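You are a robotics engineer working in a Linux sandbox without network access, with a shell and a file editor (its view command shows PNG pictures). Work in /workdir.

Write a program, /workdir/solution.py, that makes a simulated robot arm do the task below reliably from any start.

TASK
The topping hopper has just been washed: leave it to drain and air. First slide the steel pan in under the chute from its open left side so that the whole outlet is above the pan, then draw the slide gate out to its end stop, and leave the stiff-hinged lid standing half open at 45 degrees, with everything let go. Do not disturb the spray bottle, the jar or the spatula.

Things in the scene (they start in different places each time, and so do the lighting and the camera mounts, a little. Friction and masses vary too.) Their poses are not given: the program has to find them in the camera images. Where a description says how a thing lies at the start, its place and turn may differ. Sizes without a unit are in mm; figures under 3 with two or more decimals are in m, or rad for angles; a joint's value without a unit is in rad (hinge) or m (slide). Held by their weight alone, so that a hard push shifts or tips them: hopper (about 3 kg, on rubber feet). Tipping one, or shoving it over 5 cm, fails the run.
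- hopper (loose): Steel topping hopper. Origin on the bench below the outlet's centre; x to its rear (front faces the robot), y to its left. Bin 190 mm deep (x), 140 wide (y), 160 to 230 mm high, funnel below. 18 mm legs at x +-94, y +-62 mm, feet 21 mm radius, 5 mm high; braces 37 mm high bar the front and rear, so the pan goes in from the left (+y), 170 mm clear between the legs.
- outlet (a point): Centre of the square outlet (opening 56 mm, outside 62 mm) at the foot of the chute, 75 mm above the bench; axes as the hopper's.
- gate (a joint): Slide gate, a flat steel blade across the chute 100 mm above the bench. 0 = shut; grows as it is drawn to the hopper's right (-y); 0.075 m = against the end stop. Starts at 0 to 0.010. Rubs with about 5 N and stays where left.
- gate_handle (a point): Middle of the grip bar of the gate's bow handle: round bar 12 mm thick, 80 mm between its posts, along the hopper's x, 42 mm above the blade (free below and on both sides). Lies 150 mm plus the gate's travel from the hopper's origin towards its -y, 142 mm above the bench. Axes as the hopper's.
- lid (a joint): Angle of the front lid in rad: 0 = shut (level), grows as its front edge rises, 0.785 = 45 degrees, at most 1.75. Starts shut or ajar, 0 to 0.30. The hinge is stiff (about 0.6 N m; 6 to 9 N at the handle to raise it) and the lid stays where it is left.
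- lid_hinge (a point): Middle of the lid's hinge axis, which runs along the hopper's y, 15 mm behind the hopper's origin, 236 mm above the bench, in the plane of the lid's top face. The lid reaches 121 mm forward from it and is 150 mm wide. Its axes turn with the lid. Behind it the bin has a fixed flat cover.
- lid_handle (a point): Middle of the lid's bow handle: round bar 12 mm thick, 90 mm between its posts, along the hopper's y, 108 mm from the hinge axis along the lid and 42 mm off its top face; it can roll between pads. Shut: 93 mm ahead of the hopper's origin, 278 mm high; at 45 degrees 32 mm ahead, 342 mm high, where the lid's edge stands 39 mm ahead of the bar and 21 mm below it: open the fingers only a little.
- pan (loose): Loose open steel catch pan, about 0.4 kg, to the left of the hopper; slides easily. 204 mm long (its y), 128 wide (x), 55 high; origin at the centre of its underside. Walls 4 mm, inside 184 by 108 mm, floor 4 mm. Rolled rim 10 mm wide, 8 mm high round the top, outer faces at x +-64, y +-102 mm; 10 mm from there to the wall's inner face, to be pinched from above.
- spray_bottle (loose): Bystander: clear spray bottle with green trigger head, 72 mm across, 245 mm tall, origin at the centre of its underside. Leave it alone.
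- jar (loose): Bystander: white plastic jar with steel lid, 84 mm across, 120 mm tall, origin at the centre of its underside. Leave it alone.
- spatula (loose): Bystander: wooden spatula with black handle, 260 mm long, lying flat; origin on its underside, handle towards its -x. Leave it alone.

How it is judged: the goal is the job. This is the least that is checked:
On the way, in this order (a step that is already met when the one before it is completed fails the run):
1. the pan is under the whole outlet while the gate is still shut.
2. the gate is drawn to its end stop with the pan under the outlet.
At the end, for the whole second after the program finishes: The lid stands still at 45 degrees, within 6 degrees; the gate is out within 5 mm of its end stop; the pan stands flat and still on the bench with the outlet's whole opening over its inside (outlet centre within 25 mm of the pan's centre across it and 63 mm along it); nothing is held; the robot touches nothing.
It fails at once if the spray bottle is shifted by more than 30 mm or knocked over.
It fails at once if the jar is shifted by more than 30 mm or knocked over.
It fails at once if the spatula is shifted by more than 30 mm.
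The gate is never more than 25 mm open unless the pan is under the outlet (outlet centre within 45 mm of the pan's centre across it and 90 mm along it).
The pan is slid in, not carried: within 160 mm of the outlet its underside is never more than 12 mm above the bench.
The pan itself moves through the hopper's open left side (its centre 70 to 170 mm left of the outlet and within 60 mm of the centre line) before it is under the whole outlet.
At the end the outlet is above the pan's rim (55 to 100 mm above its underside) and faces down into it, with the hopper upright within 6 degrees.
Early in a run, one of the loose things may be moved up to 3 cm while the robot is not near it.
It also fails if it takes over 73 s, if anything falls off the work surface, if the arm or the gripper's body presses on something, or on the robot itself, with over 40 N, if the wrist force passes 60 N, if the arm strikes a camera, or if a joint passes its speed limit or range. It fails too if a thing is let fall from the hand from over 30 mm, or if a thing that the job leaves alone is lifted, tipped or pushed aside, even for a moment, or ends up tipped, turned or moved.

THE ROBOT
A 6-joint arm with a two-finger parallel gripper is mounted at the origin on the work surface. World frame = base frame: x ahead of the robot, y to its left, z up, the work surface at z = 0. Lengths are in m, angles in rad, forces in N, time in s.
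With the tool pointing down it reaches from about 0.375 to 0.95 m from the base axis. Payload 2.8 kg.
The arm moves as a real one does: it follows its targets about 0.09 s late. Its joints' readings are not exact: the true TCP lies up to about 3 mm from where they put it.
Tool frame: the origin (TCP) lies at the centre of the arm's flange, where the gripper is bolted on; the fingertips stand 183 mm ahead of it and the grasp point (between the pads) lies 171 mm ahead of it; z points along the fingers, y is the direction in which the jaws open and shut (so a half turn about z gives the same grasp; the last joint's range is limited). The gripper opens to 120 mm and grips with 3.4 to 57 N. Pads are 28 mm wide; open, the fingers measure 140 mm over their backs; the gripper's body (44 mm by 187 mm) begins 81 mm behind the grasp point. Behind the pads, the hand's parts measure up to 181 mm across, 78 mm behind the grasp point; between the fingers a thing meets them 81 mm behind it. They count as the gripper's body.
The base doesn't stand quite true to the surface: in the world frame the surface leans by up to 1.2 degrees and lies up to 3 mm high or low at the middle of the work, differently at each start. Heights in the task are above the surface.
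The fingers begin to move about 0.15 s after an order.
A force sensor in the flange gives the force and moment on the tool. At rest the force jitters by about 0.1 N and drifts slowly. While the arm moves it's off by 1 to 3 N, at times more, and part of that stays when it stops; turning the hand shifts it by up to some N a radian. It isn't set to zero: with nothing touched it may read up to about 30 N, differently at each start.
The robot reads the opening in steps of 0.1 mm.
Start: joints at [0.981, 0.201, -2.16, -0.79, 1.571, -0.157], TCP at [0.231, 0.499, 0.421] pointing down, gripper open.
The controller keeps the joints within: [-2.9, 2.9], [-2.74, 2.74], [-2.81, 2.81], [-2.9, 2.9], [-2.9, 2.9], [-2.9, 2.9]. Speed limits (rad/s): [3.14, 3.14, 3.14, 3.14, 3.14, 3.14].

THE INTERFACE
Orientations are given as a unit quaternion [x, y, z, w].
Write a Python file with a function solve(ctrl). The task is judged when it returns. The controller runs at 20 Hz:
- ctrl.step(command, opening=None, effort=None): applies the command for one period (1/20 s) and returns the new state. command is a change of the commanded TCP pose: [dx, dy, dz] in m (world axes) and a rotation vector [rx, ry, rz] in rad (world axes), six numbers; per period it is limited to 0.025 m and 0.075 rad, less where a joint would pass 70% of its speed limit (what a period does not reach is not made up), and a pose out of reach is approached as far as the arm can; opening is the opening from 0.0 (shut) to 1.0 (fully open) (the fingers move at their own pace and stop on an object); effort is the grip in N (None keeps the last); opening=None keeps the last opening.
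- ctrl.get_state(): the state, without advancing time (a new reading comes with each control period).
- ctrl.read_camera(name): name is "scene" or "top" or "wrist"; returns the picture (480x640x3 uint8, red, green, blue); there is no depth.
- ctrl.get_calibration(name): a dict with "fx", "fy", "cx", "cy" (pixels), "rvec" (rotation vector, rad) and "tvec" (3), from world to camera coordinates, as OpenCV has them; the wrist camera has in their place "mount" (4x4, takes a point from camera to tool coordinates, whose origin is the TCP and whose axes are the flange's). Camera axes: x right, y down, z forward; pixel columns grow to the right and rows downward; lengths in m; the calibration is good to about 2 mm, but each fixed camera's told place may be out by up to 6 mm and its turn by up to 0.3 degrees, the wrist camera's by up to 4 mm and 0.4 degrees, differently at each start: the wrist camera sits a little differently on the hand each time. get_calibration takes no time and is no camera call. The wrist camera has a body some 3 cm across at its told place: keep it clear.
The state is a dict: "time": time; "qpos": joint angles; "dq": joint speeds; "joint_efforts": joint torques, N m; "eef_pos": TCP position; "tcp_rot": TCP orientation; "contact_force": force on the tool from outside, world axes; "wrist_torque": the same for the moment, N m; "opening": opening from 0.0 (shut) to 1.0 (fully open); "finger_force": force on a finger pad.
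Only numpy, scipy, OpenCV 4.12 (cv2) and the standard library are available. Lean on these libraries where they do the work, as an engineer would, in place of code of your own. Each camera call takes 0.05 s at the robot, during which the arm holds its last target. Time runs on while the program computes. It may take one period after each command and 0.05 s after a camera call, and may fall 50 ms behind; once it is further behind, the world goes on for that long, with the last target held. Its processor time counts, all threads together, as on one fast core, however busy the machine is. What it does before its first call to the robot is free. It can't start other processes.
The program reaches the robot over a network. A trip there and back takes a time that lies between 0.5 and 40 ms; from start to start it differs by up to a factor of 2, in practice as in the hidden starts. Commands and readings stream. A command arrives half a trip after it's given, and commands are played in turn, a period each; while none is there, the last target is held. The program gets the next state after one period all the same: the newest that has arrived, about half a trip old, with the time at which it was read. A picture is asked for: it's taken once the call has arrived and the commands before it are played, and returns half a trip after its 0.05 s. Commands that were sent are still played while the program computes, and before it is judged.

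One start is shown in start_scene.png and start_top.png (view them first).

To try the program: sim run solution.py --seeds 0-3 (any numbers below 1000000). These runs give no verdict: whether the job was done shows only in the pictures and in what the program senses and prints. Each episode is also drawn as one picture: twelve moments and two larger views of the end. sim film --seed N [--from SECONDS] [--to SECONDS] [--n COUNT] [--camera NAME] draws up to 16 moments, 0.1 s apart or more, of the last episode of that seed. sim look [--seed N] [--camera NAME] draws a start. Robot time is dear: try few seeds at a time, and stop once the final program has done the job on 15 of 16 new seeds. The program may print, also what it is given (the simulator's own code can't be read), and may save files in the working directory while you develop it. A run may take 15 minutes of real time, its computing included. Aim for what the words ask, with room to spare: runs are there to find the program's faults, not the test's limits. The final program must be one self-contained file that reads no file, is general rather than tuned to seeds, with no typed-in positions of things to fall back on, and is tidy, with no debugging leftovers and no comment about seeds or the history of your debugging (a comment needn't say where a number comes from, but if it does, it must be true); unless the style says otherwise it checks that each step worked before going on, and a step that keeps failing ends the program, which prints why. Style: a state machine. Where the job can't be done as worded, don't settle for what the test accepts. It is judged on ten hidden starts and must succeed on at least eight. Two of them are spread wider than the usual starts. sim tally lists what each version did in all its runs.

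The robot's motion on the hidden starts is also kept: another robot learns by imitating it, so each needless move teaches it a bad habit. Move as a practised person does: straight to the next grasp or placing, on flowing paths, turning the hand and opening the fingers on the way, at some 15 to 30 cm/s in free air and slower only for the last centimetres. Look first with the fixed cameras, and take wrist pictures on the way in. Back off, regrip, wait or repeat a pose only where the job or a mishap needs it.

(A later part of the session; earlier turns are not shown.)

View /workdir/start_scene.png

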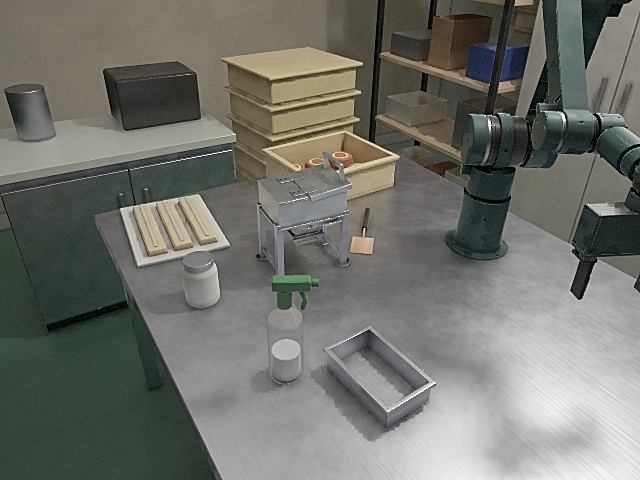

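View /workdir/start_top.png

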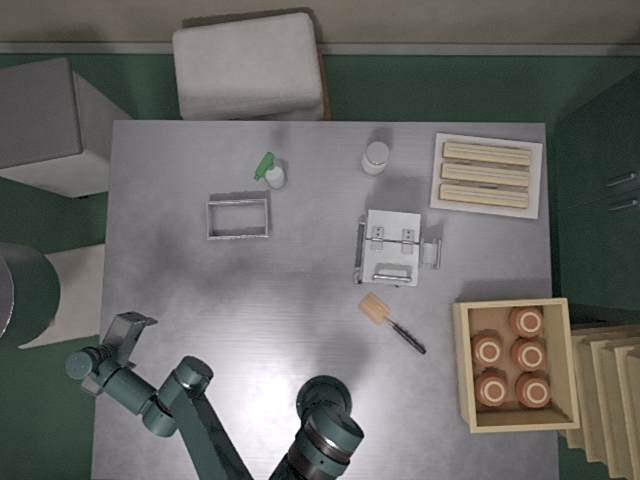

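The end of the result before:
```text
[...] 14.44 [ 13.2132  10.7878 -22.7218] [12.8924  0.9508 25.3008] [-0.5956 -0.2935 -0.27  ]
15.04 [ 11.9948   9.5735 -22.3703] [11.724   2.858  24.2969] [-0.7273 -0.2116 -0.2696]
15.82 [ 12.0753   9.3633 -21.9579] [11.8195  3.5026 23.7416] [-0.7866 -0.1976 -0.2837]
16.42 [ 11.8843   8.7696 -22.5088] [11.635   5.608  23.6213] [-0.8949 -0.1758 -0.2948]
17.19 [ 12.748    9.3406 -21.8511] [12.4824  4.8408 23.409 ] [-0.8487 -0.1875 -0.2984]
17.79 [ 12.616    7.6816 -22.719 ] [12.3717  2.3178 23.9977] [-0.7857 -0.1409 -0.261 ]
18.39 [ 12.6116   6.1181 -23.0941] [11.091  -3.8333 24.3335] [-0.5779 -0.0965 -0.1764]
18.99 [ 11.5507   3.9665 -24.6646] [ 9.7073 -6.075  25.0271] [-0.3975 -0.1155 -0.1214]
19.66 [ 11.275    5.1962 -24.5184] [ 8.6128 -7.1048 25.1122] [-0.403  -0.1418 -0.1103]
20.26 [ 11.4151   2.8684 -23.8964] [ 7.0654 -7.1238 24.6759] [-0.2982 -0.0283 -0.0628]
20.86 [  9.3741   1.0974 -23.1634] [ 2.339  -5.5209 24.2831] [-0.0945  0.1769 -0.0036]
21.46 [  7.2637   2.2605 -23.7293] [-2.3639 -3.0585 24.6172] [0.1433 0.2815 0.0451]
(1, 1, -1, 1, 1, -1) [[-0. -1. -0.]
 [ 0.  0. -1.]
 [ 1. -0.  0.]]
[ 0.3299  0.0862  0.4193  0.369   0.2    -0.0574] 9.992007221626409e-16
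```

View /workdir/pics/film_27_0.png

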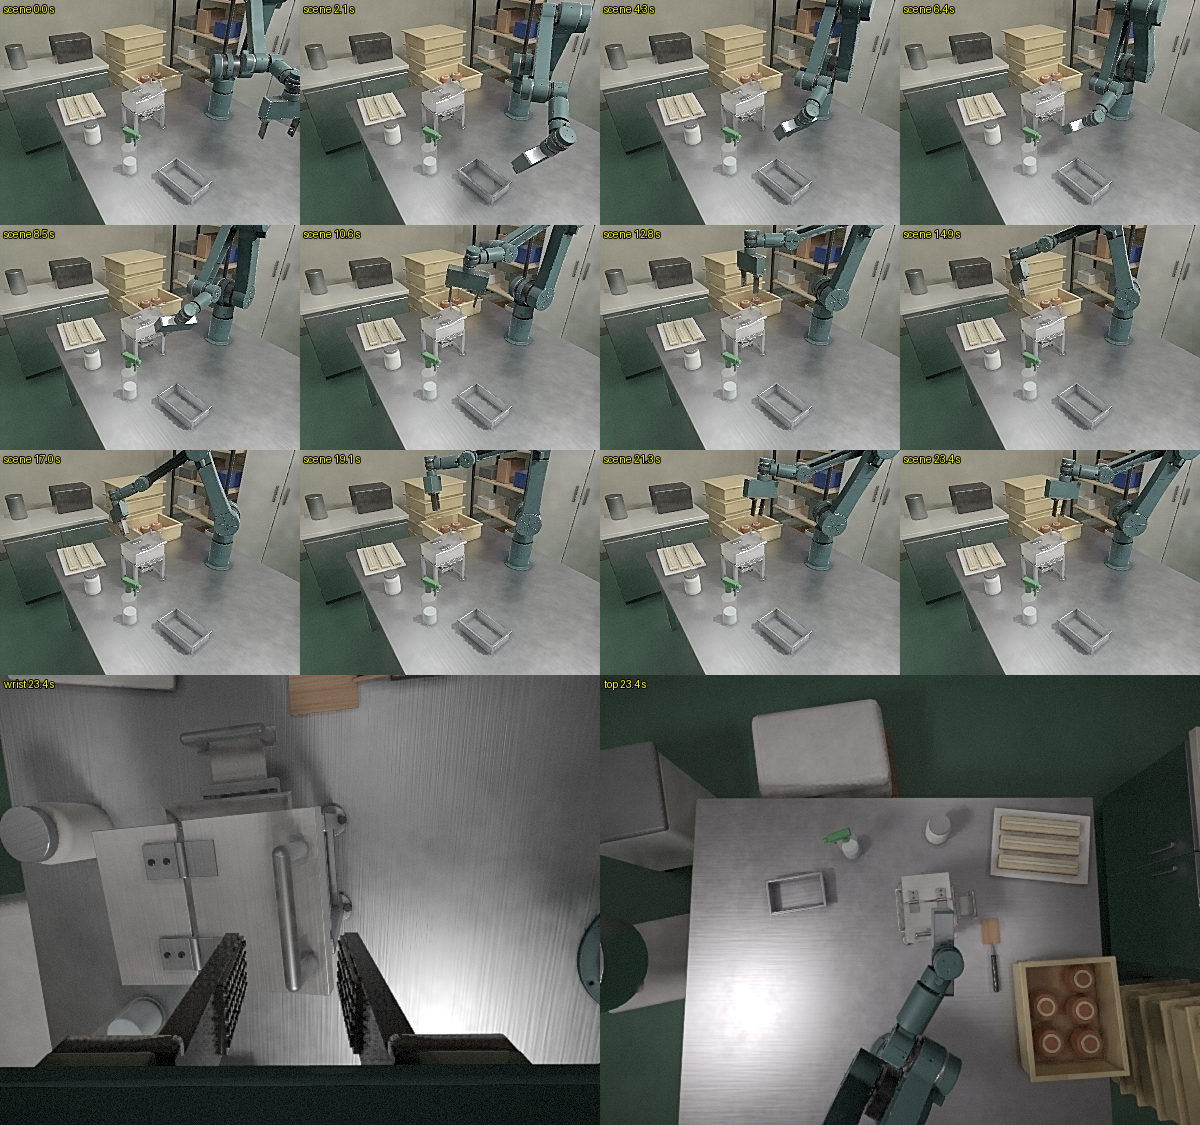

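```bash
cd /workdir; cat > g.py <<'E'
import pickle,numpy as np,cv2
from scipy.spatial.transform import Rotation as R
np.set_printoptions(precision=4,suppress=True,linewidth=170)
log,pics,H,P=pickle.load(open('data/ex0.pkl','rb'))
RR=R.from_quat([s['tcp_rot'] for s,_,_ in log]).as_matrix();F=np.array([s['contact_force'] for s,_,_ in log])
A=np.concatenate([np.tile(np.eye(3),(len(F),1,1)),RR],2).reshape(-1,6);x=np.linalg.lstsq(A,F.ravel(),rcond=None)[0];print(x,(A@x-F.ravel()).reshape(-1,3).std(0))
w=[p for p in pics if p['name']=='wrist']
cv2.imwrite('a.png',np.vstack([np.hstack([cv2.resize(cv2.convertScaleAbs(w[i]['im'][...,::-1],alpha=1.3),None,fx=1.5,fy=1.5,interpolation=cv2.INTER_CUBIC) for i in r]) for r in((11,15),(7,8))]))
g=lambda im:(255*(im/255.)**.6).astype(np.uint8)
cv2.imwrite('b.png',np.vstack([cv2.resize(g(w[i]['im'][250:440,:,::-1]),None,fx=3,fy=3,interpolation=cv2.INTER_CUBIC) for i in (0,3)]))
E
python3 g.py
```

View /workdir/a.png

View /workdir/b.png

```text
[  5.908    7.6804 -23.1087   6.3288  -1.7624   0.2583] [0.6507 0.7894 0.6188]
```

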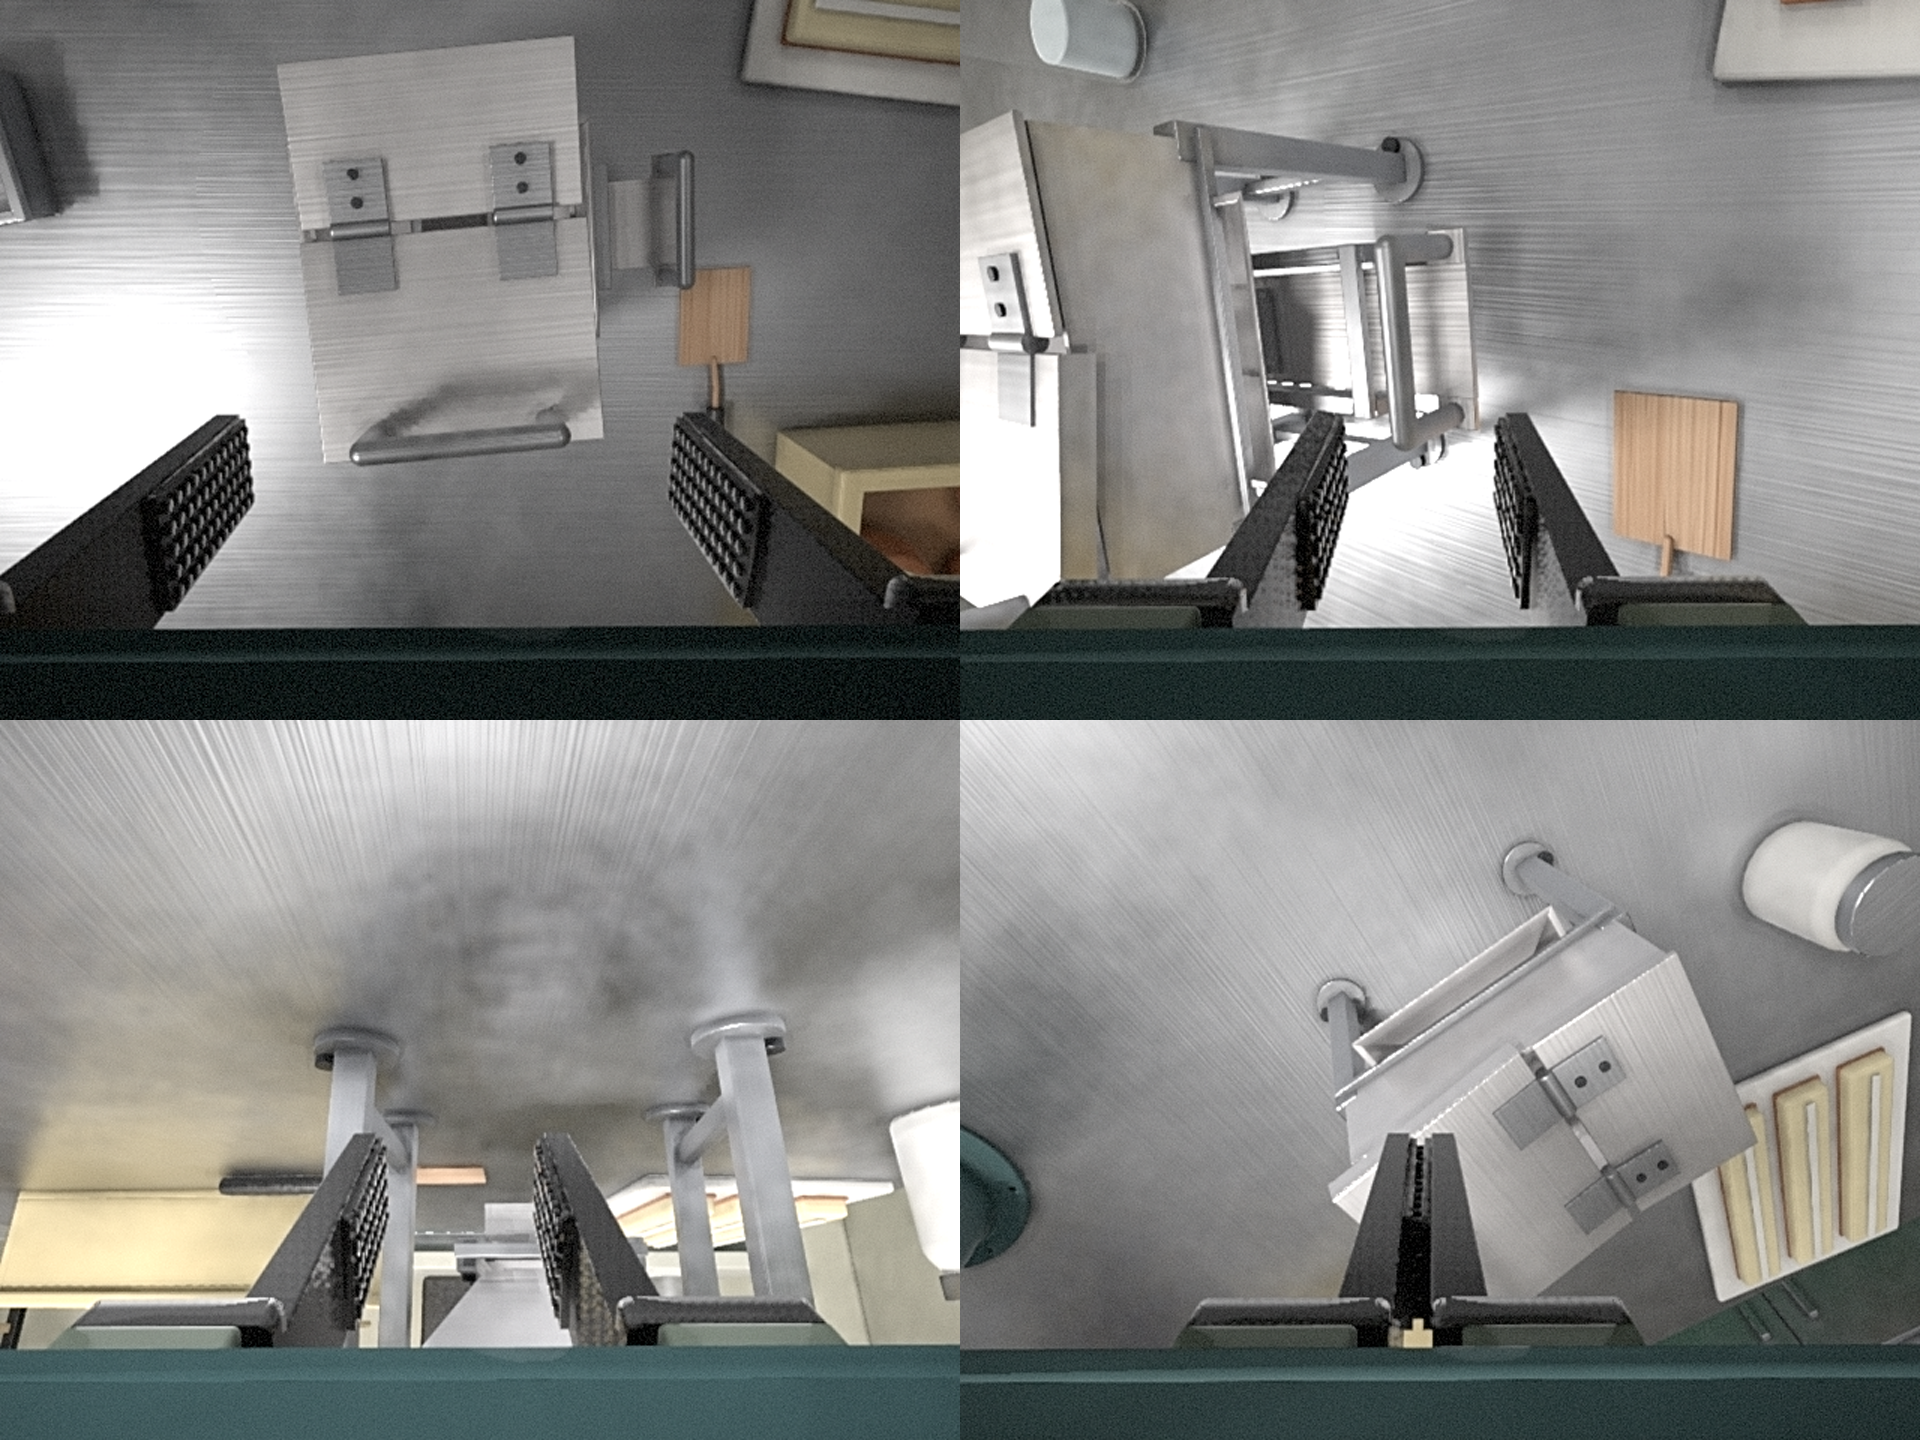

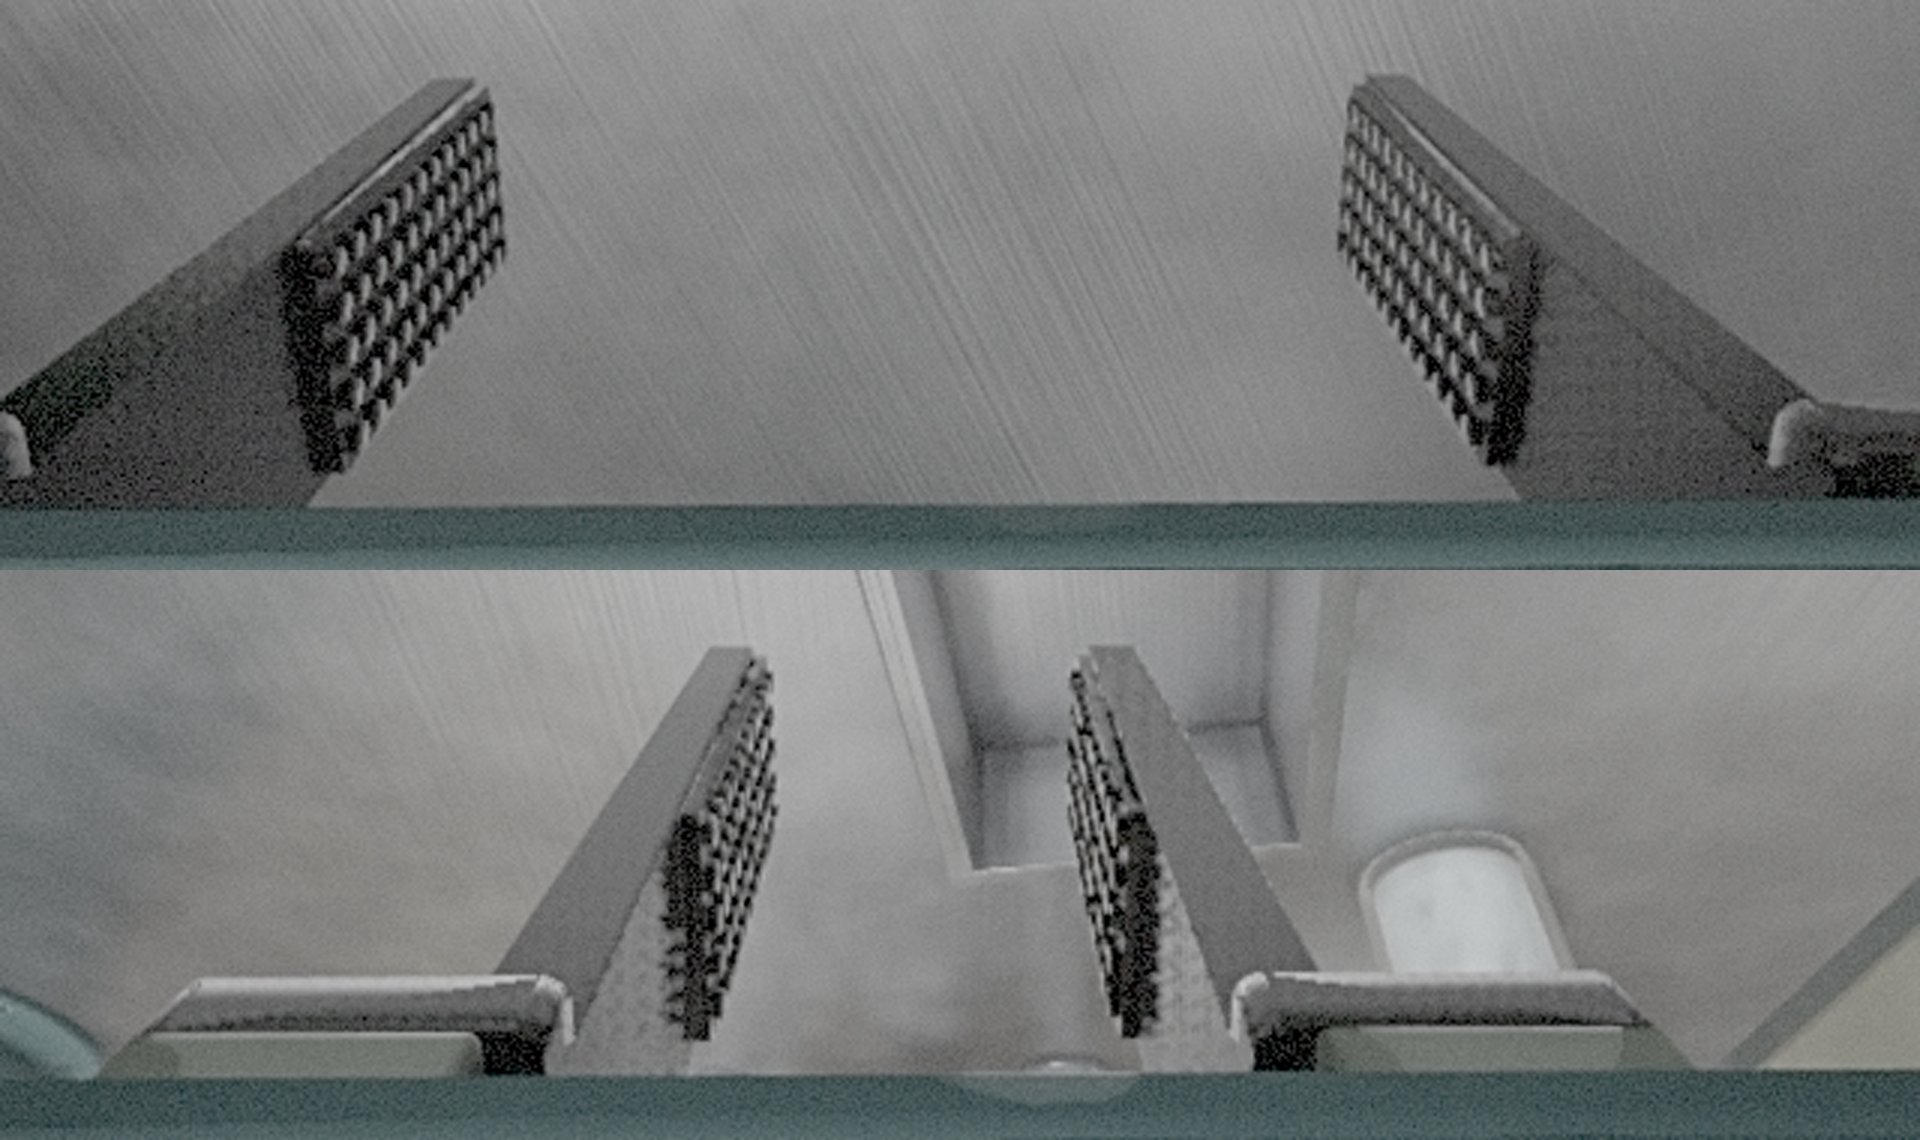

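```bash
cd /workdir; cat > g.py <<'E'
import pickle,numpy as np,cv2
from scipy.spatial.transform import Rotation as R
np.set_printoptions(precision=1,suppress=True,linewidth=170)
log,pics,H,P=pickle.load(open('data/ex0.pkl','rb'))
w=[p for p in pics if p['name']=='wrist']
def ray(p,u,v,tool=False):
    c=p['cal'];T=np.eye(4)
    if not tool: T[:3,:3]=R.from_quat(p['after']['tcp_rot']).as_matrix();T[:3,3]=p['after']['eef_pos']
    T=T@c['mount'];return T[:3,3],T[:3,:3]@[(u-c['cx'])/c['fx'],(v-c['cy'])/c['fy'],1]
def tri(obs):
    A=0;b=0
    for i,u,v in obs:
        o,d=ray(w[i],u/1.5,v/1.5);d/=np.linalg.norm(d);M=np.eye(3)-np.outer(d,d);A=A+M;b=b+M@o
    return np.linalg.solve(A,b)
def bk(i,u,v,z):
    o,d=ray(w[i],u/1.5,v/1.5);return o+d*(z-o[2])/d[2]
a=tri([(11,277,65),(8,716,232)]);b=tri([(11,574,36),(8,797,422),(15,60,110)]);print(a*1e3,b*1e3)
z=(a[2]+b[2])/2
a=bk(11,277,65,z);b=bk(11,574,36,z);ey=(a-b)/np.linalg.norm(a-b);ex=np.cross(ey,[0,0,1]);h=(bk(11,301,236,z)+bk(11,585,210,z))/2-.015*ex
L=lambda p:np.array([(p-h)@ex,(p-h)@ey,p[2]-z+.236])*1e3
for n,u,v in [('c',277,65),('c',574,36),('gap',301,229),('gap',301,243),('gap',584,203),('gap',585,217),('pl',323,160),('pl',383,157),('pl',489,146),('pl',550,141),('pl2',338,294),('pl2',398,289),('pl2',498,280),('pl2',558,275),('scr',353,174),('scr',356,203),('scr',520,158),('scr',522,187),('lid',324,463),('lid',604,438)]:
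    print(n,L(bk(11,u,v,z+(.003 if n[0] in'ps' else 0))))
for zz in(.14,.15,.16): print('funnel',L(bk(8,393,325,zz)),L(bk(8,590,187,zz)))
print('fun tri',L(tri([(8,590,187),(9,(1603-1280)*1.5,(1010-960)*1.5)])),L(tri([(8,590,187),(10,218*1.5,69*1.5)])))
print('gate plate',[L(bk(15,u-960,v,z-.136)) for u,v in((1464,228),(1478,430))],L(bk(15,1387-960,244,z-.094)),L(bk(15,1402-960,441,z-.094)))
print('fingers')
for u,v in((430,79),(474,78),(1367,76),(1409,75),(0,402),(1818,400),(507,250),(1338,250),(492,100),(1349,100)):
    o,d=ray(w[0],u/3,v/3+250,True); print((o+d*(.183-o[2])/d[2])*1e3,(o+d*(.014-o[0])/d[0])*1e3)
t=[]
for s in range(24):
    d=pickle.load(open(f'data/s{s:03d}.pkl','rb'));im=d['wrist'][260:430,:,::-1].copy();im[16,::4]=(0,0,255);im[::4,158]=(0,0,255);t.append(im)
    if s<8:print(d['state']['eef_pos']*1e3,d['wrist_cal']['mount'][:3,3]*1e3,d['wrist_cal']['fx'])
cv2.imwrite('b.png',np.vstack([np.hstack(t[i:i+3]) for i in range(0,24,3)]))
E
python3 g.py
```

View /workdir/b.png

```text
[602.7 -25.1 243.5] [ 616.4 -170.6  237.4]
c [ 96.6  72.4 236. ]
c [ 96.6 -71.9 236. ]
gap [ 18.5  72.8 236. ]
gap [ 11.5  73.9 236. ]
gap [ 18.5 -73.  236. ]
gap [ 11.5 -73.2 236. ]
pl [ 50.7  55.9 239. ]
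pl [ 49.5  26.  239. ]
pl [ 50.  -26.9 239. ]
pl [ 49.6 -57.1 239. ]
pl2 [-16.1  57.9 239. ]
pl2 [-16.3  26.3 239. ]
pl2 [-16.3 -26.1 239. ]
pl2 [-16.5 -57.3 239. ]
scr [ 42.8  41.9 239. ]
scr [ 28.7  42.3 239. ]
scr [ 42.9 -41.8 239. ]
scr [ 29.  -41.8 239. ]
lid [-110.5   79.9  236. ]
lid [-109.7  -78.2  236. ]
funnel [-73.2  80.3 135.5] [ 76.6  80.6 135.5]
funnel [-70.6  84.7 145.5] [ 74.9  85.  145.5]
funnel [-68.   89.1 155.5] [ 73.2  89.4 155.5]
fun tri [ 76.8  80.8 135.9] [ 73.4  90.1 157.2]
gate plate [array([  48.4, -170.7,  100. ]), array([ -45.1, -171.4,  100. ])] [  43.5 -160.2  142. ] [ -39.  -159.2  142. ]
fingers
[  9.8 -69.7 183. ] [ 14.  -64.2 171. ]
[ 10.  -63.3 183. ] [ 14.  -58.5 171.4]
[ 10.2  65.  183. ] [ 14.   60.9 171.9]
[ 10.3  71.  183. ] [ 14.   66.7 172.3]
[ -42.7 -141.6  183. ] [ 14.  -65.6  98.3]
[-42.5 139.  183. ] [14.  69.3 98.4]
[-17.1 -61.  183. ] [ 14.  -36.6 122.3]
[-17.2  63.  183. ] [ 14.   41.2 122.2]
[  6.6 -61.  183. ] [ 14.  -52.9 162.9]
[  6.5  62.7 183. ] [ 14.   55.5 162.7]
[229.4 497.3 417.2] [66.4  4.6 19.9] 398.6831393476015
[229.5 497.6 414.4] [66.4  4.6 19.9] 398.6831393476015
[229.6 497.7 414.4] [66.4  4.6 19.9] 398.6831393476015
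[229.4 497.3 417.2] [66.4  4.6 19.9] 398.6831393476015
[229.3 497.3 417.1] [66.4  4.6 19.9] 398.6831393476015
[229.5 497.7 414.4] [66.4  4.6 19.9] 398.6831393476015
[230.7 499.4 417.5] [66.4  4.6 19.9] 398.6831393476015
[229.4 497.3 417.2] [66.4  4.6 19.9] 398.6831393476015
```

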